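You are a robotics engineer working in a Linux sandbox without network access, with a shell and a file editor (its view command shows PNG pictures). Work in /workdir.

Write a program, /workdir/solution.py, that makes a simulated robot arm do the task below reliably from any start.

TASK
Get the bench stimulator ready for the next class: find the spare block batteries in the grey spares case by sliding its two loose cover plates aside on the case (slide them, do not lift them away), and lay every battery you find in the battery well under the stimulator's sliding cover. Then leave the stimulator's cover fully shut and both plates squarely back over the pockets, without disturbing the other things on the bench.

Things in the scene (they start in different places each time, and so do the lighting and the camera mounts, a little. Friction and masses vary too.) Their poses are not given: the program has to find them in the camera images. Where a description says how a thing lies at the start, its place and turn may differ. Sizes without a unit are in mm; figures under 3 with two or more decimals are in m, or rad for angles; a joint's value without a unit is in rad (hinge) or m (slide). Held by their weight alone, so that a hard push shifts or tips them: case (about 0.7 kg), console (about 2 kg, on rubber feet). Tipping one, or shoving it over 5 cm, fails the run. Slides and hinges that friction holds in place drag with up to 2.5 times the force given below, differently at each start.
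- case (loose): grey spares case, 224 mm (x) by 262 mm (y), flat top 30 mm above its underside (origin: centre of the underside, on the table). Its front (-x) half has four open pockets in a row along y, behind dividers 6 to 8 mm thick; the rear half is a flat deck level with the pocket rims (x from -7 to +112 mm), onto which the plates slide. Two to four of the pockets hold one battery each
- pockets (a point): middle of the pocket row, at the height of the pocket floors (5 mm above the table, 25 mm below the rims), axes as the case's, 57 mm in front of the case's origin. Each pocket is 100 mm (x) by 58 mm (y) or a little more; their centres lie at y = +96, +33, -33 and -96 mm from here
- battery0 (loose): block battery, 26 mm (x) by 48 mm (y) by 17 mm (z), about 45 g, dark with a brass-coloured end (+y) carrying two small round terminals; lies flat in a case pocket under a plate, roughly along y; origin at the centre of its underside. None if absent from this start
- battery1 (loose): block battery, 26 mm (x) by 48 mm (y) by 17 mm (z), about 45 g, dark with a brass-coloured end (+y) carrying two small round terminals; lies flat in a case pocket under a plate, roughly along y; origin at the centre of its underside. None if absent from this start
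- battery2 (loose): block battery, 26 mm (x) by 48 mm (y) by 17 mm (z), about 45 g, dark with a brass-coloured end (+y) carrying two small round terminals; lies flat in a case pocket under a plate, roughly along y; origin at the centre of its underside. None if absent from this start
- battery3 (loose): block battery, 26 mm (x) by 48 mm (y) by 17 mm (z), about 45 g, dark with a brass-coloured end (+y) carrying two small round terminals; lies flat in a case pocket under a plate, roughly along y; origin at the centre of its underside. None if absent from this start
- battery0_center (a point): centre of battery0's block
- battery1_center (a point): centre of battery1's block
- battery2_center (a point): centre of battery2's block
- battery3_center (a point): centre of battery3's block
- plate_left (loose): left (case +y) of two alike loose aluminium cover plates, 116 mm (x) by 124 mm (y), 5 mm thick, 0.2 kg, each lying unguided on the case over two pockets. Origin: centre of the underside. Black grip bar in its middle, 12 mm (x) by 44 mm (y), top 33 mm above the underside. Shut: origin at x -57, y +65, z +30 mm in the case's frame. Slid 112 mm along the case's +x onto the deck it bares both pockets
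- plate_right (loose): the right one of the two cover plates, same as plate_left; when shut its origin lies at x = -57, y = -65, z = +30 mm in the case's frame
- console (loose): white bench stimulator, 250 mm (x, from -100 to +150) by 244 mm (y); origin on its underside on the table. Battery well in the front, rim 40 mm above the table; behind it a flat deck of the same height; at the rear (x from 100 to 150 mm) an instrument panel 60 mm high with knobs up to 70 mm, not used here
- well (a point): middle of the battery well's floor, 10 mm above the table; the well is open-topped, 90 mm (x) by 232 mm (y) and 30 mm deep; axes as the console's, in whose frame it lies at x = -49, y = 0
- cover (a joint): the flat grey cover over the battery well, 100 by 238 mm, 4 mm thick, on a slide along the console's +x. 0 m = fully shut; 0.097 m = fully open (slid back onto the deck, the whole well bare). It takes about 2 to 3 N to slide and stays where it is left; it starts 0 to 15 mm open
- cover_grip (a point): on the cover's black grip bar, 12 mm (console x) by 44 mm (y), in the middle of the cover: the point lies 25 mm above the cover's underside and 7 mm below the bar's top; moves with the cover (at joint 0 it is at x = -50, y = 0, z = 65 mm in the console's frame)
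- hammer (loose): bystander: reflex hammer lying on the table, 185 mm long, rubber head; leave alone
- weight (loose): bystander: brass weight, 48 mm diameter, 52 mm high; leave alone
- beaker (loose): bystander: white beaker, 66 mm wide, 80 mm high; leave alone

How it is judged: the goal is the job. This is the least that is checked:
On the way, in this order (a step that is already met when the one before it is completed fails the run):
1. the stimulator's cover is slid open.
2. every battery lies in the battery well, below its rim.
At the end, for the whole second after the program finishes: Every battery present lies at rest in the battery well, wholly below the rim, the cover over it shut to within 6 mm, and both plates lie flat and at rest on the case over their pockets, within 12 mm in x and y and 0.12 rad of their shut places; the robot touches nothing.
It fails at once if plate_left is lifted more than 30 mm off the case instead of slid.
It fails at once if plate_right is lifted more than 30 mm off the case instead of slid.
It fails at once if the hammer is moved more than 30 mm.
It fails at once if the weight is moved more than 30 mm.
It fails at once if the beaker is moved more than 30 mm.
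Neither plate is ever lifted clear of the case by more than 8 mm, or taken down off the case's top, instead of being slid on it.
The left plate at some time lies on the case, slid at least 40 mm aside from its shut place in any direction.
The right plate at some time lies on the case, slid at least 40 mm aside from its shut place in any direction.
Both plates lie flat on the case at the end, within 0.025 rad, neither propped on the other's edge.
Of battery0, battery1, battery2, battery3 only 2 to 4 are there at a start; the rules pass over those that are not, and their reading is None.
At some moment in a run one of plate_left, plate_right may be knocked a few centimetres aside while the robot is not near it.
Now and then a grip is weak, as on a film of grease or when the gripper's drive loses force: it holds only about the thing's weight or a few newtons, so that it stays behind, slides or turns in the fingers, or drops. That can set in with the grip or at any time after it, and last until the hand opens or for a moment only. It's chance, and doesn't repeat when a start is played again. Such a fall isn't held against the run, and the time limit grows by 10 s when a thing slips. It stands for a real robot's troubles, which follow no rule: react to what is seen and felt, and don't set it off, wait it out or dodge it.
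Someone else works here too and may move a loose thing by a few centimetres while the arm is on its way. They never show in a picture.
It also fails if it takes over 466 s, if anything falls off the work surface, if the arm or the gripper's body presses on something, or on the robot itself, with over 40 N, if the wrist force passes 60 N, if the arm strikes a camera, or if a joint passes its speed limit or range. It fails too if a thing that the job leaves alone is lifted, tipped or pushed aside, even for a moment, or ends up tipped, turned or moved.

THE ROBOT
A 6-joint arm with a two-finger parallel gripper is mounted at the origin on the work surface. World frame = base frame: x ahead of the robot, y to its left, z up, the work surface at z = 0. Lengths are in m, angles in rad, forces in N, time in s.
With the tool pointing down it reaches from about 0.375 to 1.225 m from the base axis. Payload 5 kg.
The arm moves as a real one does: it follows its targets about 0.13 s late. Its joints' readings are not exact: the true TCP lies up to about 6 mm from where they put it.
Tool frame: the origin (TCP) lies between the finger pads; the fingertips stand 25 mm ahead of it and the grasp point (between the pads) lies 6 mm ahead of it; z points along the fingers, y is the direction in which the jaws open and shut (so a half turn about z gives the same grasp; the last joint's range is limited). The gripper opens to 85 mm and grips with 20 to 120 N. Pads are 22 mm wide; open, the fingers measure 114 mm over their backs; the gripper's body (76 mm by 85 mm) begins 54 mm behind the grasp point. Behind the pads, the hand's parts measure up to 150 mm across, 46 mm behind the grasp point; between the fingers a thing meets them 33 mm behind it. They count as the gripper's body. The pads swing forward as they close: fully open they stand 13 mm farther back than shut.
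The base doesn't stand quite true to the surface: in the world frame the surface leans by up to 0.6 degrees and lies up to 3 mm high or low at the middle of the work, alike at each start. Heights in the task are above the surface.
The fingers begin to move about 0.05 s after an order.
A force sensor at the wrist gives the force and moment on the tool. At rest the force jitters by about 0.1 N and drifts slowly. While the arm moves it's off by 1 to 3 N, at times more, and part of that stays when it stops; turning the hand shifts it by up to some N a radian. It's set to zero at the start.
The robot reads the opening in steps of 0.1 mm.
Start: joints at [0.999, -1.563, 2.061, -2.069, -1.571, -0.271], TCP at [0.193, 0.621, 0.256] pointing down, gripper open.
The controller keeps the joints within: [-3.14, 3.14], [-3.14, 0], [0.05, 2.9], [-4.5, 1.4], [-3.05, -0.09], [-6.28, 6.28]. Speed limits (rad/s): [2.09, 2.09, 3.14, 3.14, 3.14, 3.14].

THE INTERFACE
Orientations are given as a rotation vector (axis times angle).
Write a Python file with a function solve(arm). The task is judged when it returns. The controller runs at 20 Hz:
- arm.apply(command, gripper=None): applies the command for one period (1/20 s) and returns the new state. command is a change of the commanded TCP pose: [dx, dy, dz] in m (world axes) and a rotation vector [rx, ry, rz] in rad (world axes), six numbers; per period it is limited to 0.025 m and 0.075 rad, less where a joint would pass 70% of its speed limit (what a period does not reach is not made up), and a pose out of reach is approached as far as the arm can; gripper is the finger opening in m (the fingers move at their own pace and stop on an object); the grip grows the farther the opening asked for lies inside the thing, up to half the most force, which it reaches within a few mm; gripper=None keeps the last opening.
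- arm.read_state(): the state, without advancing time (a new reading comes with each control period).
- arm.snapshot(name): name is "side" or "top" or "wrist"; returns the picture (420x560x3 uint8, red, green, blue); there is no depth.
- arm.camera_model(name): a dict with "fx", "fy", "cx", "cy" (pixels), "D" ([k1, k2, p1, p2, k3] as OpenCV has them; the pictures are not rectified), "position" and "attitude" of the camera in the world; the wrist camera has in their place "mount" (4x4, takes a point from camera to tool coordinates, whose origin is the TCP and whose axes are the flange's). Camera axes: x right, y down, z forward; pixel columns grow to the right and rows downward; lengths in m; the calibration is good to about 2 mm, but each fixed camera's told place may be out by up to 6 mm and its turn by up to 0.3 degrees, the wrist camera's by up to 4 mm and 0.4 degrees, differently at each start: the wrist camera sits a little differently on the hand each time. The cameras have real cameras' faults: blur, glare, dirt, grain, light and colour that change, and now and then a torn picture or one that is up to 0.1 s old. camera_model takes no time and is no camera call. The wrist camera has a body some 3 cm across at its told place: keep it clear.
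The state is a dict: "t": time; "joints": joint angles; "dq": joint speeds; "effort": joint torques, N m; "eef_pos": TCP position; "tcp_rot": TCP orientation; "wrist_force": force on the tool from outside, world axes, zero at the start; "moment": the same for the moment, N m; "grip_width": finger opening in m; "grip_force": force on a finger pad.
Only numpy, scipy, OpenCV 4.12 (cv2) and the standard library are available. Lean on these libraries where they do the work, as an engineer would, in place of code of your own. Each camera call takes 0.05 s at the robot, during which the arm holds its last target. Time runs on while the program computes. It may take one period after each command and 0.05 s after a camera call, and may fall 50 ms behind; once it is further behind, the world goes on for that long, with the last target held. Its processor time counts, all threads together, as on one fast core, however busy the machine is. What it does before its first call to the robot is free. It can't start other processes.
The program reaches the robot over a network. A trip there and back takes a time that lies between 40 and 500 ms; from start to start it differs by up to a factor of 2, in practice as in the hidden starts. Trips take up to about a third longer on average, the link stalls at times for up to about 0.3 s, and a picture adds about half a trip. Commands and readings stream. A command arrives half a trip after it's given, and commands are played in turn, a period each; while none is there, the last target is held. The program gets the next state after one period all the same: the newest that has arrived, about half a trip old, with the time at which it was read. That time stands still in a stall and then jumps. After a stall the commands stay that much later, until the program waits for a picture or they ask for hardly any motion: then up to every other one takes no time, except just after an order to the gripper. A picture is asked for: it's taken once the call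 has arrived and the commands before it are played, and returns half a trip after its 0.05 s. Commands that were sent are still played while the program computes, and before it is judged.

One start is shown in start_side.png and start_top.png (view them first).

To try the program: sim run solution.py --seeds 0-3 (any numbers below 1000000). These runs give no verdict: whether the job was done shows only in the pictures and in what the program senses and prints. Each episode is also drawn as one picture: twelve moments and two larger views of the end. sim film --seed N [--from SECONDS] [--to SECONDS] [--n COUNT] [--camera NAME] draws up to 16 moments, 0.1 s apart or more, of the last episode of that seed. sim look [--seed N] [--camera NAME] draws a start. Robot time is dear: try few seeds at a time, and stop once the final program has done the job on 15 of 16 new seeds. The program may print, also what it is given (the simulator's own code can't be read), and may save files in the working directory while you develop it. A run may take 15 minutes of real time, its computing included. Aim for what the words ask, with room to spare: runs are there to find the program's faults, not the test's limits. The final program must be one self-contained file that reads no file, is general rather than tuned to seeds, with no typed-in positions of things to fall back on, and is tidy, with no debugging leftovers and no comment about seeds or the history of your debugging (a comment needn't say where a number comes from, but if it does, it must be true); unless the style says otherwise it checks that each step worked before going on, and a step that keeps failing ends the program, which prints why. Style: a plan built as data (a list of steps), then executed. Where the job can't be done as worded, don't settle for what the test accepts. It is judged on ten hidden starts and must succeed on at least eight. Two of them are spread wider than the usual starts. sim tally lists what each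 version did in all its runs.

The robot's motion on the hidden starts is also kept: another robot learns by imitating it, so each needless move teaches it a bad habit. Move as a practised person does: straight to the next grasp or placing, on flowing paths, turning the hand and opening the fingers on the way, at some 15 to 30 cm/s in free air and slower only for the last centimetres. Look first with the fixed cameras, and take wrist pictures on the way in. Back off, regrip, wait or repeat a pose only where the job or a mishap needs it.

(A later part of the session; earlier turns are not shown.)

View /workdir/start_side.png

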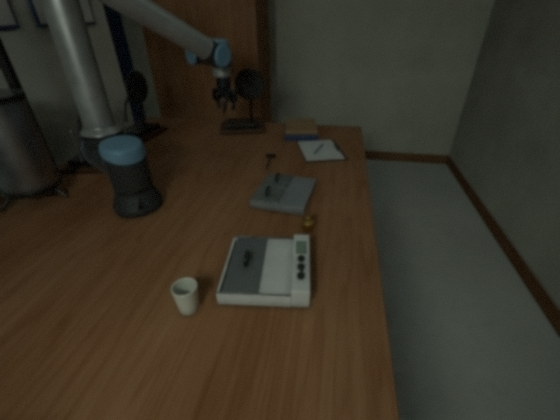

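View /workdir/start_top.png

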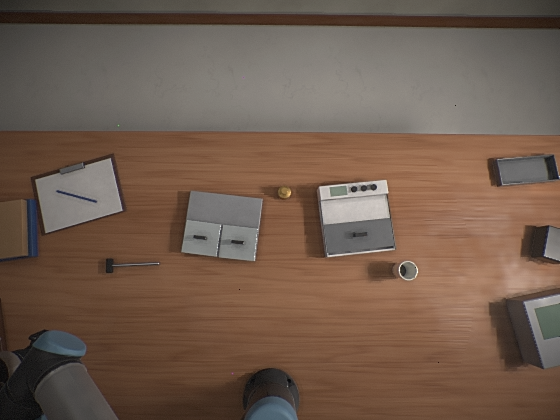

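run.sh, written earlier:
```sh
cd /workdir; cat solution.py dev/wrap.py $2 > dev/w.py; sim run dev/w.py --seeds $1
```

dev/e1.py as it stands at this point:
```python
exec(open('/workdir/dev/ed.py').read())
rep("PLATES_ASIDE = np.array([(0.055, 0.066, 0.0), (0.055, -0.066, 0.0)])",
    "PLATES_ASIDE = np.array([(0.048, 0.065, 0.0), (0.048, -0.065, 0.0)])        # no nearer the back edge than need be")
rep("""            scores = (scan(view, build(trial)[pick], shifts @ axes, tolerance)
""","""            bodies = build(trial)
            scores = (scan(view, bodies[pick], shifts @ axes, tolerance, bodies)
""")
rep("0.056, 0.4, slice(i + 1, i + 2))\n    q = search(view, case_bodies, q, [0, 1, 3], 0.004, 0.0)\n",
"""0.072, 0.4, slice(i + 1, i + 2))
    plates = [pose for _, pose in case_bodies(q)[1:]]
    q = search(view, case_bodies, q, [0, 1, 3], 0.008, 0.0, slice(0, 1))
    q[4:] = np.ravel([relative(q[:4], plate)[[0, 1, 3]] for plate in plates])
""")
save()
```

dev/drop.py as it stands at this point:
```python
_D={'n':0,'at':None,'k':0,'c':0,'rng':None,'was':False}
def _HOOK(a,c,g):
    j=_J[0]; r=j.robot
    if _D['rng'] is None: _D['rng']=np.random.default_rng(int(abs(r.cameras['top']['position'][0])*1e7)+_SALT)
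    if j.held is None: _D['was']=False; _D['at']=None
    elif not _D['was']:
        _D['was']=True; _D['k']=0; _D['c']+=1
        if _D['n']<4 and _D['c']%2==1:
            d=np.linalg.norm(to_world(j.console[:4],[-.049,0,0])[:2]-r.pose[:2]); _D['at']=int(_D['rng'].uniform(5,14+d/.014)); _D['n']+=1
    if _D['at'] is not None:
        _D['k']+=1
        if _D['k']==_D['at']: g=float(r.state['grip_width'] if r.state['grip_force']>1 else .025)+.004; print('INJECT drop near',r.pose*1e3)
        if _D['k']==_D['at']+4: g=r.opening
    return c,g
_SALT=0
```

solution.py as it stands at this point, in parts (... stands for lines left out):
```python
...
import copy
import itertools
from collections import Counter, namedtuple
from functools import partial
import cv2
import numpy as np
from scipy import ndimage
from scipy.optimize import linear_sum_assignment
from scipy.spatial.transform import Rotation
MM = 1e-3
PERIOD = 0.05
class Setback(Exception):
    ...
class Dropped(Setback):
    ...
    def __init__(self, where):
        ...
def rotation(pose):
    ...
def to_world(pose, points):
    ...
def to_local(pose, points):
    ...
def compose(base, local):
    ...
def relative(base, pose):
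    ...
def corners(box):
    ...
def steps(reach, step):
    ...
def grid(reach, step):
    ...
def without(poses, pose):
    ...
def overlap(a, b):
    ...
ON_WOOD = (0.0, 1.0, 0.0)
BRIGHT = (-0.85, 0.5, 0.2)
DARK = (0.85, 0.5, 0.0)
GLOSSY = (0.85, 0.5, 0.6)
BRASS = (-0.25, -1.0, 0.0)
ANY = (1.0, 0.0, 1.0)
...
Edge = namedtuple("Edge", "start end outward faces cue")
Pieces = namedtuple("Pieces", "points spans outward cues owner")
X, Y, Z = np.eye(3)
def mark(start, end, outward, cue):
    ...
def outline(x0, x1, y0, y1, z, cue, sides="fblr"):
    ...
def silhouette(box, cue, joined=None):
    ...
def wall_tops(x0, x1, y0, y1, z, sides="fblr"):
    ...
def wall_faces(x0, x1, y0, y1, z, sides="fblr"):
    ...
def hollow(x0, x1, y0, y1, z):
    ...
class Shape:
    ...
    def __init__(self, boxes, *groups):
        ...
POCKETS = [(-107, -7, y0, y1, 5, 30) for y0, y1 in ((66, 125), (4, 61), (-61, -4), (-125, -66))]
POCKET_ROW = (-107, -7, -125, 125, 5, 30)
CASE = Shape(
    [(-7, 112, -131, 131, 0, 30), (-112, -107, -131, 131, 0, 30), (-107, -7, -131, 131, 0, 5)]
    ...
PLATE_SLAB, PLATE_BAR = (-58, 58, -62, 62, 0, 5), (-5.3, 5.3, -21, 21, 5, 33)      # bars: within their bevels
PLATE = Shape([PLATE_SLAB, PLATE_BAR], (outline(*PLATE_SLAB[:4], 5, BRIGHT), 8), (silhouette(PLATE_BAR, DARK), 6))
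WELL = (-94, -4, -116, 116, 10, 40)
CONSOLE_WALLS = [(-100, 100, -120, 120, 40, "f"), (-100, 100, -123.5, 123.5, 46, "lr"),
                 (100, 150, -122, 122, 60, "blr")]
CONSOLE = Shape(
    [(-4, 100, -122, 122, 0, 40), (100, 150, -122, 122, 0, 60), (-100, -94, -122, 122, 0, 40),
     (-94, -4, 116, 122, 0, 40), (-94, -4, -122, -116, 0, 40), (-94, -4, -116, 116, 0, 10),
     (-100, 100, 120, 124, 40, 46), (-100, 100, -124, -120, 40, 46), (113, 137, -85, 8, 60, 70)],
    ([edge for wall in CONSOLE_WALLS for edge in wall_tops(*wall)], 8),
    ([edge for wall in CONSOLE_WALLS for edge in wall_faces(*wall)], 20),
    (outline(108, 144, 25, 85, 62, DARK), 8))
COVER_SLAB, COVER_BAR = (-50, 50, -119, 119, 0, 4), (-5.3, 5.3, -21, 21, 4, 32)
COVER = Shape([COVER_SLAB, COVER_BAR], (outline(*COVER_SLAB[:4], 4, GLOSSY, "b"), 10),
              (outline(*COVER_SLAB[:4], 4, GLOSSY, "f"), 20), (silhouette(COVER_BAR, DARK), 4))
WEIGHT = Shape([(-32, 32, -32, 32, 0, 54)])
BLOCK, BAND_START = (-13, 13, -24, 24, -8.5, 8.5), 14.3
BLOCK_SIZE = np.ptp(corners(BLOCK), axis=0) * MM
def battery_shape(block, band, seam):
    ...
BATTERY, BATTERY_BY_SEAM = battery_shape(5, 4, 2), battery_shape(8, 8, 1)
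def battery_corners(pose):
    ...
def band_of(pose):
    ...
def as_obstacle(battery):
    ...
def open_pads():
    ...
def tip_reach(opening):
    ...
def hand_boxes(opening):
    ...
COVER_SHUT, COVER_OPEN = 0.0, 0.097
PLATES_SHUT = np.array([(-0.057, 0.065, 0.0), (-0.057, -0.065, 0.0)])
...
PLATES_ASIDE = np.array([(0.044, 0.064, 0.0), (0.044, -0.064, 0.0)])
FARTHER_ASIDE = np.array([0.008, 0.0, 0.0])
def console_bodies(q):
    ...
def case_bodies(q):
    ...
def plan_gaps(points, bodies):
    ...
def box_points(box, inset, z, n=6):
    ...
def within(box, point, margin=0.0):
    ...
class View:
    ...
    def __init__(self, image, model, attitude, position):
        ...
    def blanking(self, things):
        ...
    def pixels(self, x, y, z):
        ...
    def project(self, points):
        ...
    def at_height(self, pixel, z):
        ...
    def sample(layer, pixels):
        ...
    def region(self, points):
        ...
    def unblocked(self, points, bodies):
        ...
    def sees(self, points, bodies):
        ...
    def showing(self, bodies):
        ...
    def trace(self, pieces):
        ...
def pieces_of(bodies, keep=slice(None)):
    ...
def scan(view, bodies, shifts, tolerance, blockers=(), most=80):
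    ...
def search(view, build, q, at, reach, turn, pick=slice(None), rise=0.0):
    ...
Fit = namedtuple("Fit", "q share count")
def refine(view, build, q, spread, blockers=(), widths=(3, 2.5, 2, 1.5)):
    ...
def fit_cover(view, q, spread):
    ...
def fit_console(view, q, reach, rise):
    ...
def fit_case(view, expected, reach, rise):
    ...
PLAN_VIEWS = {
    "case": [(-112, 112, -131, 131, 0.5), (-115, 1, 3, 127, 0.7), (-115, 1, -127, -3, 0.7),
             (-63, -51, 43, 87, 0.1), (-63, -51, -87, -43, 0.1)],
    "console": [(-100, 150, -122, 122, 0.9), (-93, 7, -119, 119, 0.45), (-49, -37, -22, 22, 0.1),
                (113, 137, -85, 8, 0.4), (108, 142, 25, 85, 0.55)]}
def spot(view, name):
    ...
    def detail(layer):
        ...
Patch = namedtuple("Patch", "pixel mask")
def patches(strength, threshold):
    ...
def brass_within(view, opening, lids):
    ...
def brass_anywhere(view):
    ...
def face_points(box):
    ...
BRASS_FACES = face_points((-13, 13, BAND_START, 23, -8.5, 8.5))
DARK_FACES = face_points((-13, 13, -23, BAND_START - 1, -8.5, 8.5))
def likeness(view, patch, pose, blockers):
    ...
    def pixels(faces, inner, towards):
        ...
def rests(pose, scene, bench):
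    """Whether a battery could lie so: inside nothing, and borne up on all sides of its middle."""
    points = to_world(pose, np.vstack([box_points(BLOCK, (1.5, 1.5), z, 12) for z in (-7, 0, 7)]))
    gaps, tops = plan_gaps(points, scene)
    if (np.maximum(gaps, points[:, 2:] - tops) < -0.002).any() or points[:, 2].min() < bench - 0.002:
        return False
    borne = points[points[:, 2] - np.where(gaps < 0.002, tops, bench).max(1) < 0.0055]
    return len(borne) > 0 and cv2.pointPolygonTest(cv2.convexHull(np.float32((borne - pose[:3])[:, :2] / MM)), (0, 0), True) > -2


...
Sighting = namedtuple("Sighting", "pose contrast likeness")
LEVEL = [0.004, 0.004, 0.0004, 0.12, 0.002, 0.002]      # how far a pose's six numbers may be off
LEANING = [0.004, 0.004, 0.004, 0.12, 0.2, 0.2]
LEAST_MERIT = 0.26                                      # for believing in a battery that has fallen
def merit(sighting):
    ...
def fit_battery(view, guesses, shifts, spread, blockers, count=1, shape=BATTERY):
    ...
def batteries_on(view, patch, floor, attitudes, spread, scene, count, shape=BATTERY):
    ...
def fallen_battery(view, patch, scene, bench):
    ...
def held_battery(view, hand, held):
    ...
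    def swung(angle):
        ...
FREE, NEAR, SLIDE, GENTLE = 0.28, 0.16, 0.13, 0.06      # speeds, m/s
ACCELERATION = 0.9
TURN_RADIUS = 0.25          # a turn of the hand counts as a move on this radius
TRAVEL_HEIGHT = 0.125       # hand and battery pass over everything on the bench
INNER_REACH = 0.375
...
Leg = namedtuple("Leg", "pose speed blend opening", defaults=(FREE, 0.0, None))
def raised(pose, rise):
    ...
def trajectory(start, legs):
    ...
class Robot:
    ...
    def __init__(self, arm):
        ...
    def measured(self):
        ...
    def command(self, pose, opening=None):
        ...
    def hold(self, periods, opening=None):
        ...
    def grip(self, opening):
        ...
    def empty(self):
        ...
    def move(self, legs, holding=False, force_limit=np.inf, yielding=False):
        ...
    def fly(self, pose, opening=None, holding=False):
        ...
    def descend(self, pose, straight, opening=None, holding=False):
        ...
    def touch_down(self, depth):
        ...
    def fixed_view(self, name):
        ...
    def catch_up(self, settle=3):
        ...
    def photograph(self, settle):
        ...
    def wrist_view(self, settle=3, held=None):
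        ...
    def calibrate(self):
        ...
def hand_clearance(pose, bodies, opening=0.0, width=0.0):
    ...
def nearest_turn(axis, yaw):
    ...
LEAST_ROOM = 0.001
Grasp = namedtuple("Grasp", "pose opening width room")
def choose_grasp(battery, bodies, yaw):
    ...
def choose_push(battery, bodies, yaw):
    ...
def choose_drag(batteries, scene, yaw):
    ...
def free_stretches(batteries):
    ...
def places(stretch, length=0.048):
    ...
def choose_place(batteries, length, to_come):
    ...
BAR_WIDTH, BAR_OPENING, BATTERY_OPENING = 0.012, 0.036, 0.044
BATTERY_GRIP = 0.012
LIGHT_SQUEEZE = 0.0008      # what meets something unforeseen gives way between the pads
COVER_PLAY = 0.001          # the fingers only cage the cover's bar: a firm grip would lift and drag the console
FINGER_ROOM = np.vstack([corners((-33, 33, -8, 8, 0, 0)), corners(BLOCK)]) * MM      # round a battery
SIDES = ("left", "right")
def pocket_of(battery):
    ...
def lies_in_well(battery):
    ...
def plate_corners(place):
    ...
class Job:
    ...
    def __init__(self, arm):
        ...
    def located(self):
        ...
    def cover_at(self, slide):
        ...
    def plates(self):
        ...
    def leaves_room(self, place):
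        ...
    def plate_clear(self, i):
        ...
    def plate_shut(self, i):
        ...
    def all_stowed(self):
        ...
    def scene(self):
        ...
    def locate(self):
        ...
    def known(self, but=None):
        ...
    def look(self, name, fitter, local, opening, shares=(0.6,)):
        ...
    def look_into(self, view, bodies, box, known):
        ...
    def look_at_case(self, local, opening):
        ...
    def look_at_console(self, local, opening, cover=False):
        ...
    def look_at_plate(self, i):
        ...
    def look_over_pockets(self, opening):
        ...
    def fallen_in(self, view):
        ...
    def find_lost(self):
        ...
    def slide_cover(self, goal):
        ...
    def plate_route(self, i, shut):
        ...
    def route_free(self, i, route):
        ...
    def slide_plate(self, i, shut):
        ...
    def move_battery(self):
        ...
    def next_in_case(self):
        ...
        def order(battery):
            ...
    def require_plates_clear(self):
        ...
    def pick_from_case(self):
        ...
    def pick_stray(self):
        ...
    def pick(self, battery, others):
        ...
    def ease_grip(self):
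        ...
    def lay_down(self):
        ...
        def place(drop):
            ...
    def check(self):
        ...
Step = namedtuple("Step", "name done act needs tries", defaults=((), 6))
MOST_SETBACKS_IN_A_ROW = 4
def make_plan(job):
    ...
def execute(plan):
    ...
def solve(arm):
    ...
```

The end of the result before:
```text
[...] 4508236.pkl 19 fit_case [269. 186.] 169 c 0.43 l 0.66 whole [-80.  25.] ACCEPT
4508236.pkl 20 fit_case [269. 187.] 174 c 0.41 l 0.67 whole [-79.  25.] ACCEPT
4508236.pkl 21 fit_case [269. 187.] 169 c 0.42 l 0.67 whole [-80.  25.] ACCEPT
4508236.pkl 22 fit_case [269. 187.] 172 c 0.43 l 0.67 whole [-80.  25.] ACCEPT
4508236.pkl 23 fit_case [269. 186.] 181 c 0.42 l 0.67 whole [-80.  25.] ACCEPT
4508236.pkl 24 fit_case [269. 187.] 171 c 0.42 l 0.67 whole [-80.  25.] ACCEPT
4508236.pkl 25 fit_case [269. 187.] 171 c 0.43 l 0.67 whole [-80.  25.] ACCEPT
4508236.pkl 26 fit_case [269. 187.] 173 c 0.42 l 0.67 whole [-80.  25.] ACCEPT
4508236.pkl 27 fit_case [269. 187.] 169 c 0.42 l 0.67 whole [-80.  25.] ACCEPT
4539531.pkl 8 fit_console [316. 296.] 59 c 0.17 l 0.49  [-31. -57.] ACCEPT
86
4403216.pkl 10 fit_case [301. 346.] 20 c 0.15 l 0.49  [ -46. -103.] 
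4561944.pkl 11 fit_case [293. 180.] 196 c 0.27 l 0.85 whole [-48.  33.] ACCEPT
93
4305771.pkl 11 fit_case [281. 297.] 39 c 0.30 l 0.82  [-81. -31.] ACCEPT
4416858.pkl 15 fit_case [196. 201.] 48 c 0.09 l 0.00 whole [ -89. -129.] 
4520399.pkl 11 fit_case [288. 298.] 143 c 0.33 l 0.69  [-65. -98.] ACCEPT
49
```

```bash
cd /workdir && awk 'length>120{print FILENAME": "FNR": "length}' solution.py; python3 -m pyflakes solution.py 2>&1 | head; sed -n '/^# -* the job/,$p' solution.py
```

```bash
cd /workdir && sed -n '/^class Robot/,/^# -* the job/p' solution.py
```

```text
solution.py: 591: 129
solution.py: 1337: 122
# ----------------------------------------------------------------------------------- the job

BAR_WIDTH, BAR_OPENING, BATTERY_OPENING = 0.012, 0.036, 0.044
BATTERY_GRIP = 0.012
LIGHT_SQUEEZE = 0.0008      # what meets something unforeseen gives way between the pads
COVER_PLAY = 0.001          # the fingers only cage the cover's bar: a firm grip would lift and drag the console
FINGER_ROOM = np.vstack([corners((-33, 33, -8, 8, 0, 0)), corners(BLOCK)]) * MM      # round a battery
SIDES = ("left", "right")


def pocket_of(battery):
    return int(np.argmin([abs((pocket[2] + pocket[3]) / 2 * MM - battery[1]) for pocket in POCKETS]))


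def lies_in_well(battery):
    return within(WELL, battery) and battery_corners(battery)[:, 2].max() < (WELL[5] - 2) * MM


def plate_corners(place):
    return to_world([*place[:2], 0, place[2]], corners(PLATE_SLAB) * MM)


class Job:
    """What is known of the things, and the actions on them."""

    def __init__(self, arm):
        self.robot = Robot(arm)
        self.console = self.case = None             # parameters, as for console_bodies and case_bodies
        self.height_known = set()
        self.unseen = set(range(len(POCKETS)))      # pockets not yet looked into
        self.astray = set()                         # plates that did not show where they should have
        self.in_case, self.in_well = [], []         # battery poses in the case's and the console's frame
        self.stray = None                           # world pose of a battery that fell elsewhere
        self.lost = []                              # places where a missing battery was last known
        self.held = None                            # pose in the hand of the battery being carried
        self.weight = []                            # the brass weight as a body, once seen from near
        self.checked = False

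    # ---- goals

    def located(self):
        return self.case is not None

    def cover_at(self, slide):
        return abs(self.console[4] - slide) < (0.003 if slide == COVER_SHUT else 0.006)

    def plates(self):
        return self.case[4:].reshape(2, 3)

    def leaves_room(self, place):
        """Whether a plate there bares the pockets not yet looked into and lets the fingers at every battery."""
        row = corners(POCKET_ROW) * MM
        wanted = [box_points(POCKETS[k], (15, 5), 0) for k in self.unseen]
        wanted += [to_world(b[:4], FINGER_ROOM).clip(row.min(0) + 0.002, row.max(0) - 0.002) for b in self.in_case]
        return all(overlap(plate_corners(place), points) < 1 for points in wanted)

    def plate_clear(self, i):
        return i not in self.astray and self.leaves_room(self.plates()[i])

    def plate_shut(self, i):
        return i not in self.astray and (np.abs(self.plates()[i] - PLATES_SHUT[i]) < [0.006, 0.006, 0.05]).all()

    def all_stowed(self):
        return (not (self.unseen or self.in_case or self.lost) and self.stray is None and self.held is None
                and all(map(lies_in_well, self.in_well)))

    # ---- looking

    def scene(self):
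        return case_bodies(self.case) + console_bodies(self.console) + self.weight

    def locate(self):
        """Finds the case and the console roughly, with the top camera or else with the side one."""
        found = {}
        for camera in ("top", "side"):
            view = self.robot.fixed_view(camera)
            matches = [(*spot(view, name), name) for name in PLAN_VIEWS if name not in found]
            for match, pose, name in sorted(matches, key=lambda m: -m[0]):
                if match > 0.45 and all(np.linalg.norm(pose[:2] - other[:2]) > 0.2 for other in found.values()):
                    found[name] = pose
            if len(found) == len(PLAN_VIEWS):
                self.robot.calibrate()
                self.case, self.console = np.append(found["case"], PLATES_SHUT), np.append(found["console"], 0.007)
                return
        raise Setback("the fixed cameras do not show both the case and the stimulator")

    def known(self, but=None):
        """World poses of the batteries in the case and in the well."""
        return ([compose(self.case[:4], b) for b in without(self.in_case, but)]
                + [compose(self.console[:4], b) for b in self.in_well])

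    def look(self, name, fitter, local, opening, shares=(0.6,)):
        """Goes to a pose over the case or the console and finds it anew, from higher up if need be."""
        q = getattr(self, name)
        for rise in (0.0, 0.0, 0.08):
            self.robot.fly(raised(compose(q[:4], local), rise), opening, self.held is not None)
            if self.held is not None:
                self.ease_grip()
            view = self.robot.wrist_view(held=self.held)
            fit = fitter(view, q, 0.064 + rise / 2, 0.0 if name in self.height_known else 0.008)
            if (fit.share[:len(shares)] > shares).all() and fit.count[0] > 25:
                self.height_known.add(name)
                return view, fit
        raise Setback(f"the wrist camera does not show the {name} clearly")

    def look_into(self, view, bodies, box, known):
        """Poses, in the frame of the first body, of the batteries that show in its open box."""
        base, found = bodies[0][1], []
        lids = [to_world(pose, corners(shape.boxes[0])) for shape, pose in bodies[1:]]
        for patch in brass_within(view, to_world(base, box_points(box, (2, 2), box[5])), lids):
            attitudes = [(base[3] + yaw, 0, 0) for yaw in np.arange(-0.4, 0.41, 0.1)]
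            for battery in known:
                if np.linalg.norm(view.project(band_of(compose(base, battery))) - patch.pixel) < 15:
                    attitudes += [(base[3] + battery[3] + turn, 0, np.pi / 2 * (abs(battery[5]) > 1))
                                  for turn in (-0.1, 0, 0.1)]
            floor = base[2] + box[4] * MM
            seen = max(batteries_on(view, patch, floor, attitudes, LEVEL, bodies, 2, BATTERY_BY_SEAM), key=merit)
            whole = view.sees(battery_corners(seen.pose), []).all()
            if whole and (seen.likeness < 0.7 or seen.contrast < 0.27):
                other = fallen_battery(view, patch, bodies + [as_obstacle(compose(base, b)) for b in found], base[2])
                seen = other if merit(other) > max(LEAST_MERIT, merit(seen) + 0.06) else seen
            pose = relative(base, seen.pose)
            if (seen.likeness > 0.45 and seen.contrast > 0.17
                    and all(np.linalg.norm(pose[:3] - b[:3]) > 0.015 for b in found)):
                found.append(pose)
        return found

    def look_at_case(self, local, opening):
        """Updates the case, the plates and the pockets that show; returns which plates showed."""
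        view, fit = self.look("case", fit_case, local, opening)
        shown = (fit.share[1:] > 0.6) & (fit.count[1:] > 20)
        self.case = np.append(fit.q[:4], np.where(shown[:, None], fit.q[4:].reshape(2, 3), self.plates()))
        bodies = case_bodies(self.case)
        for i, plate in enumerate(bodies[1:]):
            if shown[i]:
                self.astray.discard(i)
            elif view.sees(pieces_of([plate]).points, []).mean() > 0.6:
                self.astray.add(i)
        found = self.look_into(view, bodies, POCKET_ROW, self.in_case)
        for k, pocket in enumerate(POCKETS):
            here = [b for b in found if pocket_of(b) == k]
            bare = view.sees(to_world(self.case[:4], box_points(pocket, (20, 6), 22)), bodies).mean() > 0.95
            if here or bare and not self.astray:
                self.unseen.discard(k)
            if here:
                self.in_case = [b for b in self.in_case if pocket_of(b) != k] + here
        return shown

    def look_at_console(self, local, opening, cover=False):
        """Updates the console, its cover if asked, and the batteries that show in the well; returns the view."""
        view, fit = self.look("console", fit_console, local, opening, (0.6, 0.45) if cover else (0.6,))
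        base = fit.q[:4]
        self.console = fit.q if cover else np.append(base, self.console[4])
        if self.in_well and self.cover_at(COVER_OPEN):
            found = self.look_into(view, console_bodies(self.console), WELL, self.in_well)
            gaps = np.array([[np.linalg.norm(a[:2] - b[:2]) for b in found] for a in self.in_well])
            matches = dict(zip(*linear_sum_assignment(gaps)))
            expected, self.in_well = self.in_well, []
            for i, battery in enumerate(expected):
                shows = self.held is None and view.sees(battery_corners(compose(base, battery)), []).all()
                if i in matches and (shows or gaps[i, matches[i]] < 0.025):
                    self.in_well.append(found[matches[i]])
                elif shows:
                    self.lost.append(to_world(base, battery[:3]))
                else:
                    self.in_well.append(battery)
        return view

    def look_at_plate(self, i):
        x, y, _ = self.plates()[i]
        for aside, height in ((-0.025, TRAVEL_HEIGHT), (-0.045, 0.19), (-0.06, 0.27)):
            if self.look_at_case([x, y + aside, height, 0], BAR_OPENING)[i]:
                return
        raise Setback(f"the {SIDES[i]} plate is not to be seen lying on the case")

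    def look_over_pockets(self, opening):
        return self.look_at_case([-0.057, -0.058, 0.175, 0], opening)

    def fallen_in(self, view):
        """The pose of a battery in the picture that is none of those known, or None."""
        known, bench = self.known(), (self.case[2] + self.console[2]) / 2
        scene, best = self.scene() + [as_obstacle(b) for b in known], Sighting(None, LEAST_MERIT, 1.0)
        for patch in brass_anywhere(view):
            place = view.at_height(patch.pixel, bench + 0.03)
            area = patch.mask.sum() * ((place - view.position) @ view.attitude[:, 2] / view.model["fx"] / MM) ** 2
            if area > 900 and plan_gaps(place, scene)[0].min() > 0:
                self.weight = [(WEIGHT, np.array([*place[:2], bench, 0.0]))]
            elif (60 < area < 900 and merit(best) < 0.33
                  and all(np.linalg.norm(patch.pixel - view.project(band_of(b))) > 10 for b in known)):
                seen = fallen_battery(view, patch, scene, bench)
                if merit(seen) > merit(best) and view.sees(battery_corners(seen.pose), []).mean() > 0.7:
                    best = seen
        return best.pose

    def find_lost(self):
        """Looks for a missing battery: where it was lost, then round about."""
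        x, y = self.lost[0][:2]
        for dx, dy, z in ((0, -0.04, 0.18), (0, 0.08, 0.24), (0, -0.18, 0.24), (0.1, -0.06, 0.24), (-0.04, -0.06, 0.3)):
            self.robot.fly(np.array([x + dx, y + dy, z, self.case[3]]), BATTERY_OPENING)
            battery = self.fallen_in(self.robot.wrist_view())
            if battery is not None:
                break
        else:
            raise Setback("a battery that fell is nowhere to be seen")
        del self.lost[0]
        in_case, in_well = relative(self.case[:4], battery), relative(self.console[:4], battery)
        room = sum(map(places, free_stretches(self.in_well + [in_well])))
        if lies_in_well(in_well) and room >= len(self.in_case) + len(self.lost):
            self.in_well.append(in_well)
        elif within(POCKET_ROW, in_case) and in_case[2] < 0.019:
            self.in_case.append(in_case)
        else:
            self.stray = battery

    # ---- sliding

    def slide_cover(self, goal):
        """Slides the cover; before shutting it, looks from where the whole well shows."""
        robot, self.checked = self.robot, False
        aside, height = (-0.045, 0.150) if goal == COVER_SHUT else (-0.015, TRAVEL_HEIGHT)
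        self.look_at_console([self.console[4] - 0.050, aside, height, 0], BAR_OPENING, cover=True)
        if goal == COVER_SHUT and not self.all_stowed():
            raise Setback("not every battery lies in the well")
        if self.cover_at(goal):
            return
        stop = goal - COVER_PLAY - 1.5 * MM if goal == COVER_SHUT else goal + COVER_PLAY
        grip = compose(self.console[:4], [self.console[4] - 0.050, 0, 0.076, 0])
        end = compose(self.console[:4], [stop - 0.050, 0, 0.073, 0])
        short = end + (grip - end) * min(1, 0.008 / np.linalg.norm(grip - end))
        robot.descend(grip, 0.032)
        robot.grip(BAR_WIDTH + 2 * COVER_PLAY)
        try:
            robot.move([Leg(short, SLIDE), Leg(end, GENTLE)], force_limit=30)
        finally:
            robot.grip(BAR_OPENING)
        fit = fit_cover(robot.wrist_view(settle=0), np.append(self.console[:4], goal), [0.0002, 0.002, 0.0002, 0.002])
        if fit.share[1] < 0.45:
            raise Setback("the cover does not show clearly")
        self.console[4] = fit.q[4]
        if not self.cover_at(goal):
            raise Setback(f"the cover stopped {self.console[4] / MM:.0f} mm open")

    def plate_route(self, i, shut):
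        """A plate's places on its way: first square in its own lane, unless it nearly is, then along."""
        start, goal = self.plates()[i], (PLATES_SHUT if shut else PLATES_ASIDE)[i]
        if not shut and not self.leaves_room(goal - FARTHER_ASIDE / 2):
            goal = goal + FARTHER_ASIDE
        if (np.abs(start - goal)[1:] < [0.005, 0.05]).all():
            return [start, goal]
        return [start, np.array([start[0] + np.clip(goal[0] - start[0], -0.004, 0.004), *goal[1:]]), goal]

    def route_free(self, i, route):
        """Whether the plate can take the route without shoving the other one."""
        other, stations = plate_corners(self.plates()[1 - i]), [plate_corners(place) for place in route]
        touching = overlap(stations[0], other)
        return all(overlap(np.vstack(pair), other) < touching + 200 for pair in zip(stations, stations[1:]))

    def slide_plate(self, i, shut):
        """Slides a plate aside or back, or else the other one out of its way."""
        robot, self.checked = self.robot, False
        self.look_at_plate(i)
        if shut and not self.all_stowed():
            raise Setback("a battery is still in the case")
        if self.plate_shut(i) if shut else self.plate_clear(i):
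            return
        route = self.plate_route(i, shut)
        if not self.route_free(i, route):
            print(f"The {SIDES[1 - i]} plate is in the way and goes first.")
            i = 1 - i
            self.look_at_plate(i)
            route = self.plate_route(i, shut)
            if not self.route_free(i, route):
                route = [route[0], np.array([route[0][0], *route[-1][1:]])]
        grip, *poses = (compose(self.case[:4], [x, y, 0.066, a]) for x, y, a in route)
        robot.descend(grip, 0.034)
        robot.grip(BAR_WIDTH - LIGHT_SQUEEZE)
        try:
            robot.move([Leg(pose, SLIDE, 0.012) for pose in poses], holding=True, force_limit=32, yielding=True)
        finally:
            robot.grip(BAR_OPENING)
        self.plates()[i] = route[-1]

    # ---- carrying

    def move_battery(self):
        """Takes one battery to the well, seeing first to any that fell or lies badly."""
        badly = [b for b in self.in_well if not lies_in_well(b)]
        if self.held is None:
            if self.stray is None and badly:
                self.stray = compose(self.console[:4], badly[0])
                self.in_well = without(self.in_well, badly[0])
            if self.stray is not None:
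                self.pick_stray()
            elif self.lost:
                self.find_lost()
            else:
                self.pick_from_case()
        if self.held is not None:
            try:
                self.lay_down()
            except Dropped as dropped:
                self.held = None
                self.lost.append(dropped.where[:3])
                raise

    def next_in_case(self):
        """The nearest battery in the case, leaving one that is hemmed in until last."""
        def order(battery):
            bodies = self.scene() + [as_obstacle(b) for b in self.known(but=battery)]
            grasp = choose_grasp(compose(self.case[:4], battery), bodies, self.case[3])
            return grasp.room < LEAST_ROOM, np.linalg.norm(grasp.pose[:2] - self.robot.pose[:2])

        self.require_plates_clear()
        return min(self.in_case, key=order, default=None)

    def require_plates_clear(self):
        if not (self.plate_clear(0) and self.plate_clear(1)):
            raise Setback("a plate is in the way")

    def pick_from_case(self):
        if self.unseen:
            self.look_over_pockets(BATTERY_OPENING)
        expected = self.next_in_case()
        if expected is None:
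            return
        for aside, height in ((0.0, TRAVEL_HEIGHT), (0.05, 0.15)):
            self.look_at_case([expected[0] + aside, expected[1] - 0.020, height, 0], BATTERY_OPENING)
            self.require_plates_clear()
            there = [b for b in self.in_case if pocket_of(b) == pocket_of(expected)]
            if all(b is not expected for b in there):       # seen anew
                break
        else:
            self.in_case = without(self.in_case, expected)
            raise Setback("the battery is not where it was")
        battery = min(there, key=lambda b: abs(b[0] - expected[0]))
        self.pick(compose(self.case[:4], battery), self.known(but=battery))
        self.in_case = without(self.in_case, battery)

    def pick_stray(self):
        over = choose_grasp(self.stray, self.scene(), self.case[3]).pose
        over[2] = max(TRAVEL_HEIGHT + 0.005, over[2] + 0.07)
        self.robot.fly(compose(over, [0, -0.020, 0, 0]), BATTERY_OPENING)
        battery = self.fallen_in(self.robot.wrist_view())
        if battery is None:
            self.lost.append(self.stray[:3])
            self.stray = None
            raise Setback("the fallen battery is not where it was")
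        self.stray = battery
        self.pick(battery, self.known())
        self.stray = None

    def pick(self, battery, others):
        """Grasps a battery; one that stands on end or is hemmed in is only shifted, to be looked for anew."""
        robot, bodies = self.robot, self.scene() + [as_obstacle(b) for b in others]
        grasp = choose_grasp(battery, bodies, robot.pose[3])
        if abs(rotation(battery)[2, 1]) > 0.95:
            print("A battery stands on end and is tipped over.")
            start, end = choose_push(battery, bodies, robot.pose[3])
            robot.descend(start, 0.025, 0.0)
            robot.move([Leg(end, SLIDE)], force_limit=12)
            self.lost.append(end[:3])
        elif grasp.room < LEAST_ROOM:
            print("A battery is hemmed in and is drawn clear.")
            beside = [b for b in others if np.linalg.norm(b[:2] - battery[:2]) < 0.045]
            start, shift = choose_drag([battery, *beside], self.scene(), robot.pose[3])
            robot.descend(raised(start, 0.003), 0.04, 0.0)
            robot.touch_down(0.008)
            robot.move([Leg(robot.pose + shift, GENTLE / 2)], force_limit=20, yielding=True)
            self.lost.append(robot.pose[:3])
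        else:
            robot.descend(grasp.pose, 0.045, grasp.opening)
            robot.grip(BATTERY_GRIP)
            self.held = relative(grasp.pose, battery) * [0, 1, 1, 1, 1, 1]

    def ease_grip(self):
        """Over the well, lightens the grip for setting down; the picture then shows if the battery still sits."""
        width = BLOCK_SIZE[np.abs(BLOCK_SIZE - self.robot.state["grip_width"]).argmin()]
        self.robot.hold(1, width - LIGHT_SQUEEZE)

    def lay_down(self):
        """Carries the battery to the well and lays it beside those already there."""
        def place(drop):
            points = battery_corners(self.held)
            y = choose_place(self.in_well, np.ptp(points[:, 1]), 1 + len(self.in_case) + len(self.lost))
            return np.array([(WELL[0] + WELL[1]) / 2 * MM, y - self.held[1], WELL[4] * MM + drop - points[:, 2].min(), 0])

        robot = self.robot
        view = self.look_at_console(place(0.087) - [0, 0.012, 0, 0], None)
        if robot.state["grip_force"] < 0.5:
            raise Dropped(robot.pose)
        self.held, slipped = held_battery(view.whole, robot.measured(), self.held)
        goal = place(0.004 if slipped else 0.002)
        pose = compose(self.console[:4], goal)
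        if slipped:
            # The hold is tested again just above the floor, lest the fingertips come down on a dropped battery.
            robot.descend(raised(pose, 0.012), 0.038, holding=True)
            robot.catch_up()
            robot.move([Leg(pose, GENTLE)], holding=True, force_limit=12)
        else:
            robot.descend(pose, 0.05, holding=True)
        robot.grip(robot.state["grip_width"] + 0.011)
        self.in_well.append(compose(goal, self.held))
        self.held = None

    def check(self):
        """Rises clear and looks at both plates."""
        shown = self.look_over_pockets(BAR_OPENING)
        self.checked = shown.all() and self.plate_shut(0) and self.plate_shut(1) and self.all_stowed()


# ---------------------------------------------------------------------------------- the plan

# `needs` names earlier steps whose goals must still hold; `tries` bounds how often the step may act.
Step = namedtuple("Step", "name done act needs tries", defaults=((), 6))
MOST_SETBACKS_IN_A_ROW = 4


def make_plan(job):
    return [
        Step("find the case and the stimulator", job.located, job.locate, tries=3),
        Step("open the cover", partial(job.cover_at, COVER_OPEN), partial(job.slide_cover, COVER_OPEN)),
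        Step("slide the left plate aside", partial(job.plate_clear, 0), partial(job.slide_plate, 0, shut=False)),
        Step("slide the right plate aside", partial(job.plate_clear, 1), partial(job.slide_plate, 1, shut=False)),
        Step("lay the batteries in the well", job.all_stowed, job.move_battery,
             needs=("open the cover", "slide the left plate aside", "slide the right plate aside"), tries=24),
        Step("shut the cover", partial(job.cover_at, COVER_SHUT), partial(job.slide_cover, COVER_SHUT),
             needs=("lay the batteries in the well",)),
        Step("slide the left plate back", partial(job.plate_shut, 0), partial(job.slide_plate, 0, shut=True),
             needs=("lay the batteries in the well",)),
        Step("slide the right plate back", partial(job.plate_shut, 1), partial(job.slide_plate, 1, shut=True),
             needs=("lay the batteries in the well",)),
        Step("check the plates", lambda: job.checked, job.check,
             needs=("lay the batteries in the well", "slide the left plate back", "slide the right plate back")),
    ]


def execute(plan):
    """Works through the plan, going back to any step that a later one needs and that has come undone."""
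    names = [step.name for step in plan]
    index, tried, setbacks = 0, Counter(), []
    while index < len(plan):
        step = plan[index]
        if step.done():
            index += 1
        elif undone := [name for name in step.needs if not plan[names.index(name)].done()]:
            index = names.index(undone[0])
        elif tried[step.name] == step.tries or len(setbacks) == MOST_SETBACKS_IN_A_ROW:
            print(f"Stopped: could not {step.name}: {setbacks[-1] if setbacks else 'it keeps coming undone'}.")
            return False
        else:
            tried[step.name] += 1
            try:
                step.act()
                setbacks.clear()
            except Setback as setback:
                setbacks.append(setback)
                print(f"Setback in '{step.name}': {setback}.")
    return True


def solve(arm):
    job = Job(arm)
    if execute(make_plan(job)):
        print(f"Done: {len(job.in_well)} batteries in the well, the cover and both plates shut.")
```

```text
class Robot:
    """The arm, the gripper and the cameras."""

    def __init__(self, arm):
        self.arm, self.state = arm, arm.read_state()
        self.pose, self.opening = self.measured(), self.state["grip_width"]
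        self.cameras = {name: arm.camera_model(name) for name in ("top", "side", "wrist")}
        self.mount_error = np.zeros(3)

    def measured(self):
        jaws = Rotation.from_rotvec(self.state["tcp_rot"]).apply(Y)
        return np.append(self.state["eef_pos"], np.arctan2(jaws[1], jaws[0]))

    def command(self, pose, opening=None):
        change = pose - self.pose
        order = None if opening == self.opening else opening
        self.state = self.arm.apply([*change[:3], 0.0, 0.0, change[3]], gripper=order)
        self.pose, self.opening = pose, self.opening if order is None else order

    def hold(self, periods, opening=None):
        for _ in range(periods):
            self.command(self.pose, opening)

    def grip(self, opening):
        """Once the arm has caught up, sets the fingers' opening and gives them time to get there."""
        self.hold(2)
        self.hold(2 + int(np.ceil(abs(opening - self.opening) / 0.007)), opening)

    def empty(self):
        """Whether the fingers have closed as far as they were told to without meeting anything."""
        return abs(self.state["grip_width"] - self.opening) < 0.3 * MM and self.state["grip_force"] < 1

    def move(self, legs, holding=False, force_limit=np.inf, yielding=False):
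        """Runs through the legs; stops at a knock or, when holding something, on losing it.

        A yielding hand gives way in height, so that it only rests on what it slides.
        """
        rest, give = self.state["wrist_force"], 0.0
        for pose, i in trajectory(self.pose, legs):
            stride = pose - self.pose
            self.command(raised(pose, give), legs[i].opening)
            force = self.state["wrist_force"] - rest
            if yielding:
                give += 0.002 * MM * (force[2] - 1.5)
            if np.linalg.norm(force) > force_limit:
                for back in np.linspace(self.pose, raised(self.measured(), 0.0 if yielding else 0.008), 6)[1:]:
                    self.command(back)
                raise Setback("the hand ran into something")
            if holding and self.empty():
                where = self.measured()
                for share in (0.8, 0.6, 0.4, 0.2):
                    self.command(self.pose + share * stride * [1, 1, stride[2] > 0, 1])
                raise Dropped(where)

    def fly(self, pose, opening=None, holding=False):
        """Goes to a pose above the things, first rising clear of them, and keeps away from the arm's base."""
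        start, legs = self.pose, []
        if start[2] < TRAVEL_HEIGHT - 0.015:
            rise = (pose[2] if holding else TRAVEL_HEIGHT) - start[2]
            start = raised(start, rise)
            legs.append(Leg(start, NEAR if holding else FREE, min(0.05, 0.6 * rise)))
        nearest = min(np.linspace(start, pose, 21)[3:-3], key=lambda p: np.hypot(*p[:2]))
        if (radius := np.hypot(*nearest[:2])) < INNER_REACH - 0.02:
            nearest[:2] *= (INNER_REACH + 0.02) / radius
            legs.append(Leg(nearest, FREE, 0.2, opening))
        self.move([*legs, Leg(pose, opening=opening)], holding)

    def descend(self, pose, straight, opening=None, holding=False):
        """Goes down to a pose, the last `straight` metres of it vertically."""
        self.move([Leg(raised(pose, straight), NEAR, 0.4 * straight, opening),
                   Leg(raised(pose, 0.014), NEAR), Leg(pose, GENTLE)], holding, force_limit=12)

    def touch_down(self, depth):
        """Creeps down, at most by `depth`, until the fingertips press lightly on something."""
        self.catch_up()
        rest = self.state["wrist_force"][2]
        for pose in np.linspace(self.pose, raised(self.pose, -depth), int(depth / (0.06 * MM))):
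            self.command(pose)
            if self.state["wrist_force"][2] - rest > 3:
                self.command(np.array([*pose[:2], self.state["eef_pos"][2] - 0.3 * MM, pose[3]]))
                self.catch_up()
                return
        raise Setback("the fingertips met nothing")

    def fixed_view(self, name):
        model = self.cameras[name]
        return View(self.arm.snapshot(name), model, Rotation.from_rotvec(model["attitude"]).as_matrix(),
                    model["position"])

    def catch_up(self, settle=3):
        """Lets the arm come to rest and the readings catch up with it; returns the wrist picture taken then."""
        for periods in (settle, 4):
            self.hold(periods)
            image, self.state = self.arm.snapshot("wrist"), self.arm.read_state()
            if (np.abs(self.measured() - self.pose) < [0.002, 0.002, 0.002, 0.01]).all():
                break
        else:
            self.pose = self.measured()     # the controller has cut a move short
        return image

    def photograph(self, settle):
        image, model, hand = self.catch_up(settle), self.cameras["wrist"], self.measured()
        tool = Rotation.from_rotvec(self.state["tcp_rot"]).as_matrix()
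        return View(image, model, tool @ model["mount"][:3, :3],
                    to_world(hand, -self.mount_error) + tool @ model["mount"][:3, 3])

    def wrist_view(self, settle=3, held=None):
        """A wrist picture with the hand, and the battery it holds, blanked out."""
        view, hand = self.photograph(settle), self.measured()
        boxes = [corners(box) for box in hand_boxes(self.state["grip_width"])]
        if held is not None:
            boxes.append(np.vstack([battery_corners(held) + d for d in corners((-3, 3, -4, 4, -6, 2)) * MM]))
        return view.blanking([to_world(hand, points) for points in boxes])

    def calibrate(self):
        """Corrects the wrist camera's told place from where it sees the open pads."""
        pads, shifts = open_pads(), grid(0.007, MM)
        for _ in range(3):
            view, hand = self.photograph(settle=0), self.measured()
            guess = shifts[scan(view, [(pads, hand)], shifts @ rotation(hand).T, 1.5).argmax()]
            fit = refine(view, lambda q: [(pads, compose(hand, [*q, 0]))], guess, [0.003] * 3,
                         widths=(3, 3, 2, 2, 1.5, 1.5))
            if fit.share[0] > 0.65:
                self.mount_error = fit.q
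                return
        print("The pads do not show clearly; going on with the wrist camera's told place.")


# ------------------------------------------------------------------------ grasps and placings

def hand_clearance(pose, bodies, opening=0.0, width=0.0):
    """The least distance in plan from the hand to the bodies while its pads close from `opening` to `width`."""
    w, tip = opening / 2, pose[2] - tip_reach(opening)
    room = np.inf
    for x0, x1, y, bottom in ((width / 2, w + 0.008, 0.011, tip - 0.002), (w + 0.008, w + 0.0145, 0.009, tip + 0.006),
                              (0.0, 0.075, 0.020, pose[2] + 0.038), (0.0, 0.043, 0.040, pose[2] + 0.046)):
        xs, ys = (np.linspace(a, b, 2 + int((b - a) / 0.005)) for a, b in ((x0, x1), (-y, y)))
        points = np.array(list(itertools.product(np.append(-xs, xs), ys, [0.0])))
        gaps, tops = plan_gaps(to_world(pose, points), bodies)
        room = gaps[:, tops > bottom].min(initial=room)
    return room


def nearest_turn(axis, yaw):
    """The hand's yaw nearest to `yaw` at which the jaws travel along the axis."""
    return yaw + (np.arctan2(axis[1], axis[0]) - yaw + np.pi / 2) % np.pi - np.pi / 2


LEAST_ROOM = 0.001
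Grasp = namedtuple("Grasp", "pose opening width room")


def choose_grasp(battery, bodies, yaw):
    """The grasp from above with most room to spare, preferring the block's middle and its short sides."""
    best, best_score = None, -np.inf
    for axis, width in zip(rotation(battery).T, BLOCK_SIZE):
        if abs(axis[2]) > 0.6:
            continue
        middle = np.array([*battery[:2], battery[2] - 0.005 + tip_reach(width), nearest_turn(axis, yaw)])
        for along, rise, spare, aside in itertools.product(
                (0, 0.007, -0.007, 0.014, -0.014), (0, 0.005), (0.009, 0.007, 0.005, 0.003), (0, 0.002, -0.002)):
            if width > 0.04 and abs(along) > 0.01:
                continue
            cost = 0.2 * abs(along) + 0.4 * rise + 0.1 * abs(aside) + 0.002 * (width > 0.04)
            if spare - abs(aside) - cost <= best_score:
                continue
            pose, opening = compose(middle, [aside, along, rise, 0]), width + 2 * spare
            room = min(hand_clearance(pose, bodies, opening, width), spare - abs(aside))
            if room - cost > best_score:
                best, best_score = Grasp(pose, opening, width, room), room - cost
    return best


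def choose_push(battery, bodies, yaw):
    """Start and end pose for the shut fingers to tip an upright battery over towards the most room."""
    thin, top = rotation(battery)[:, 2], battery_corners(battery)[:, 2].max()
    turn = nearest_turn(thin, yaw)
    middle, options = np.array([*battery[:2], top - 0.009 + tip_reach(0.0), turn]), []
    for way in (1, -1):
        start, end = (compose(middle, [way * x, 0, 0, 0]) for x in (-0.028, 0.010))
        ahead = to_world(middle, box_points((12, 56, -13, 13), (0, 0), 0, 12) * [way, 1, 1])
        gaps, tops = plan_gaps(ahead, bodies)
        free = (gaps[:, tops > top - 0.04] > 0).all(1).reshape(12, 12).all(1)
        fits = min(hand_clearance(pose, bodies) for pose in (start, end)) > LEAST_ROOM
        options.append((fits, np.cumprod(free).sum(), start, end))
    fits, _, start, end = max(options, key=lambda option: option[:2])
    if not fits:
        raise Setback("there is no room to tip the upright battery over")
    return start, end


def choose_drag(batteries, scene, yaw):
    """Where the shut fingers should press one of these hemmed-in batteries, and how shift it, to free one."""
    best, best_room = None, LEAST_ROOM
    for battery in batteries:
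        rest = without(batteries, battery)
        bodies = scene + [as_obstacle(b) for b in rest]
        body = to_world(battery, np.vstack([box_points(BLOCK, (2, 2), z) for z in (-7, 7)]))
        height = battery_corners(battery)[:, 2].max() + tip_reach(0.0)
        for shift in sorted(grid(0.028, 0.007), key=np.linalg.norm)[1:]:
            gaps, tops = plan_gaps(np.vstack([body + shift * share for share in (0.25, 0.5, 0.75, 1)]), bodies)
            if (gaps[:, tops > body[:, 2].min() + 0.003] < 0).any():
                continue
            moved = battery + np.pad(shift, (0, 3))
            room = max([choose_grasp(moved, bodies, yaw).room]
                       + [choose_grasp(b, scene + [as_obstacle(moved)], yaw).room for b in rest])
            for lead, turn in itertools.product((0, 0.004, 0.008), (np.pi / 2, 0)):
                across = rotation([0, 0, 0, battery[3] + turn])[:, 0]
                start = np.array([*battery[:2] + lead * shift[:2] / np.linalg.norm(shift), height,
                                  nearest_turn(across, yaw)])
                if room > best_room + 0.5 * MM and LEAST_ROOM < min(
                        hand_clearance(pose, bodies) for pose in (start, start + np.append(shift, 0))):
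                    best, best_room = (start, np.append(shift, 0)), room
    if best is None:
        raise Setback("there is no room for the fingers beside the battery")
    return best


def free_stretches(batteries):
    """The free stretches (y0, y1) of the well, from left to right, between the batteries in it."""
    taken = sorted(((p[:, 1].max(), p[:, 1].min()) for p in map(battery_corners, batteries)), reverse=True)
    ends = [WELL[3] * MM, *itertools.chain(*taken), WELL[2] * MM]
    return list(zip(ends[1::2], ends[0::2]))


def places(stretch, length=0.048):
    return max(0, int((stretch[1] - stretch[0] - 0.002) / (length + 0.003)))


def choose_place(batteries, length, to_come):
    """Where along the well to lay a battery so that those to come, this one included, lie evenly."""
    for y0, y1 in free_stretches(batteries):
        n = min(to_come, max(places((y0, y1)), min(1, places((y0, y1), length))))
        if n:
            gap = (y1 - y0 - length - (n - 1) * 0.048) / (n + 1)
            return y1 - min(gap, 0.03) - length / 2
    raise Setback("there is no room left in the well")


# ----------------------------------------------------------------------------------- the job
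```

```bash
cd /workdir && cat > dev/e13.py <<'E'
exec(open('/workdir/dev/ed.py').read())
rep("""        return i not in self.astray and self.leaves_room(self.plates()[i])""",
"""        return not (self.unseen and i in self.astray) and self.leaves_room(self.plates()[i])""")
rep("""        shown = (fit.share[1:] > 0.6) & (fit.count[1:] > 20)
        self.case = np.append(fit.q[:4], np.where(shown[:, None], fit.q[4:].reshape(2, 3), self.plates()))
""","""        plates = fit.q[4:].reshape(2, 3)
        in_place = np.abs(plates - self.plates())[:, :2].max(1) < 0.004
        shown = (fit.share[1:] > np.where(in_place, 0.5, 0.6)) & (fit.count[1:] > 20)
        self.case = np.append(fit.q[:4], np.where(shown[:, None], plates, self.plates()))
""")
rep("""            self.in_case = without(self.in_case, expected)
""","""            self.in_case = without(self.in_case, expected)
            self.unseen.add(pocket_of(expected))
""")
rep("""        if (radius := np.hypot(*nearest[:2])) < INNER_REACH - 0.02:
            nearest[:2] *= (INNER_REACH + 0.02) / radius
""","""        radius, wanted = np.hypot(*nearest[:2]), min(INNER_REACH, np.hypot(*start[:2]), np.hypot(*pose[:2]))
        if radius < wanted - 0.02:
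            nearest[:2] *= (wanted + 0.02) / radius
""")
rep("""    return len(borne) > 0 and cv2.pointPolygonTest(cv2.convexHull(np.float32((borne - pose[:3])[:, :2] / MM)), (0, 0), True) > -2
""","""    footing = np.float32((borne - pose[:3])[:, :2] / MM)
    return len(footing) > 0 and cv2.pointPolygonTest(cv2.convexHull(footing), (0, 0), True) > -2
""")
rep("""            return np.array([(WELL[0] + WELL[1]) / 2 * MM, y - self.held[1], WELL[4] * MM + drop - points[:, 2].min(), 0])
""","""            x, z = (WELL[0] + WELL[1]) / 2 * MM, WELL[4] * MM + drop
            return np.array([x, y - self.held[1], z - points[:, 2].min(), 0])
""")
rep('''        """Goes to a pose over the case or the console and finds it anew, from higher up if need be."""
''','''        """Goes to a pose over the case or the console and finds it anew, from higher up if need be.

        `shares` says how much of the edges of its first bodies must show.
        """
''')
rep('''    """Where the shut fingers should press one of these hemmed-in batteries, and how shift it, to free one."""''',
'''    """Where the shut fingers should press one of these hemmed-in batteries, and the shift that best frees one."""''')
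rep('''    def pick_from_case(self):
''','''    def pick_from_case(self):
        """Takes the next battery from its pocket, looking a second time from one side should it not show."""
''')
rep('''    def pick_stray(self):
''','''    def pick_stray(self):
        """Takes up a fallen battery after a closer look at it."""
''')
save()
E
python3 dev/e13.py; awk 'length>120{print FILENAME": "FNR": "length}' solution.py; sed -i 's/^_SALT=0/_SALT=1/; s/if _D\[.k.\]==_D\[.at.\]: g=/if _D["k"]==_D["at"] and r.opening>.02: _D["at"]=None; return c,g\n        if _D["k"]==_D["at"]: g=/; s/uniform(5,14+d\/.014)/uniform(5,10+d\/.014)/' dev/drop.py; cat dev/drop.py; bash dev/run.sh 28-30 dev/drop.py
```

```text
_D={'n':0,'at':None,'k':0,'c':0,'rng':None,'was':False}
def _HOOK(a,c,g):
    j=_J[0]; r=j.robot
    if _D['rng'] is None: _D['rng']=np.random.default_rng(int(abs(r.cameras['top']['position'][0])*1e7)+_SALT)
    if j.held is None: _D['was']=False; _D['at']=None
    elif not _D['was']:
        _D['was']=True; _D['k']=0; _D['c']+=1
        if _D['n']<4 and _D['c']%2==1:
            d=np.linalg.norm(to_world(j.console[:4],[-.049,0,0])[:2]-r.pose[:2]); _D['at']=int(_D['rng'].uniform(5,10+d/.014)); _D['n']+=1
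    if _D['at'] is not None:
        _D['k']+=1
        if _D["k"]==_D["at"] and r.opening>.02: _D["at"]=None; return c,g
        if _D["k"]==_D["at"]: g=float(r.state['grip_width'] if r.state['grip_force']>1 else .025)+.004; print('INJECT drop near',r.pose*1e3)
        if _D['k']==_D['at']+4: g=r.opening
    return c,g
_SALT=1
seed 28: ran (97.96 s, 26.93 s of it while the program computed)
  peaks (forces smoothed over 0.04 s; joint_speed as a share of its limit): {'wrist_N': 9.37, 'joint_speed': 0.36}; upsets: ['plate_right knocked at 48.0 s']
  printed:
    0.0 key 4513760
    23.6 Setback in 'lay the batteries in the well': a plate is in the way.
    28.4 Setback in 'lay the batteries in the well': a plate is in the way.
    33.6 Setback in 'lay the batteries in the well': a plate is in the way.
    38.8 Setback in 'lay the batteries in the well': a plate is in the way.
    46.6 INJECT drop near [ 620.5  129.9   90.  -337.4]
    47.9 Setback in 'lay the batteries in the well': the fingers lost their hold.
    62.1 Setback in 'lay the batteries in the well': a battery that fell is nowhere to be seen.
    78.5 Setback in 'lay the batteries in the well': a battery that fell is nowhere to be seen.
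    95.1 Setback in 'lay the batteries in the well': a battery that fell is nowhere to be seen.
    95.1 Stopped: could not lay the batteries in the well: a battery that fell is nowhere to be seen.
    95.1 cover 96.1 plates [102.3  -0.8  -0.8 101.6   1.1  -7.7] well []
seed 29: ran (93.42 s, 5.86 s of it while the program computed)
  peaks (forces smoothed over 0.04 s; joint_speed as a share of its limit): {'wrist_N': 9.04, 'joint_speed': 0.39}; upsets: ['plate_left knocked at 22.9 s']
  printed:
    0.0 key 4556312
    23.4 Setback in 'lay the batteries in the well': a plate is in the way.
    25.3 The left plate is in the way and goes first.
    39.8 INJECT drop near [ 464.5 -218.   127.8  -37.5]
    41.0 Setback in 'lay the batteries in the well': the fingers lost their hold.
    59.8 INJECT drop near [570.  372.7  59.7   1.1]
    61.1 Setback in 'lay the batteries in the well': the fingers lost their hold.
    91.7 Done: 3 batteries in the well, the cover and both plates shut.
    91.7 cover -0.8 plates [-1.3 -0.6  8.3 -0.7 -0.5  6.5] well [[-37, 59, 18, -140], [-50, -10, 18, 17], [-50, -75, 18, 14]]
seed 30: ran (153.7 s, 63.23 s of it while the program computed)
  peaks (forces smoothed over 0.04 s; joint_speed as a share of its limit): {'wrist_N': 13.31, 'joint_speed': 0.32}
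  printed:
    0.0 key 4332175
    24.4 INJECT drop near [453.9 189.8  80.7 -93. ]
    25.3 Setback in 'lay the batteries in the well': the fingers lost their hold.
    40.3 INJECT drop near [536.7  41.6 128.7 -76.5]
    42.0 Setback in 'lay the batteries in the well': the fingers lost their hold.
    55.8 A battery is hemmed in and is drawn clear.
    89.1 Setback in 'lay the batteries in the well': a battery that fell is nowhere to be seen.
    106.6 Setback in 'lay the batteries in the well': a battery that fell is nowhere to be seen.
    127.0 Setback in 'lay the batteries in the well': a battery that fell is nowhere to be seen.
    150.6 Setback in 'lay the batteries in the well': a battery that fell is nowhere to be seen.
    150.6 Stopped: could not lay the batteries in the well: a battery that fell is nowhere to be seen.
    150.6 cover 96.7 plates [101.4  -0.7  -6.8  98.3   0.9  -3.9] well [[-50, 70, 19, -9]]
seed 28 drawn, picture: /workdir/pics/film_36_28.png
seed 29 drawn, picture: /workdir/pics/film_36_29.png
seed 30 drawn, picture: /workdir/pics/film_36_30.png
3 run
```

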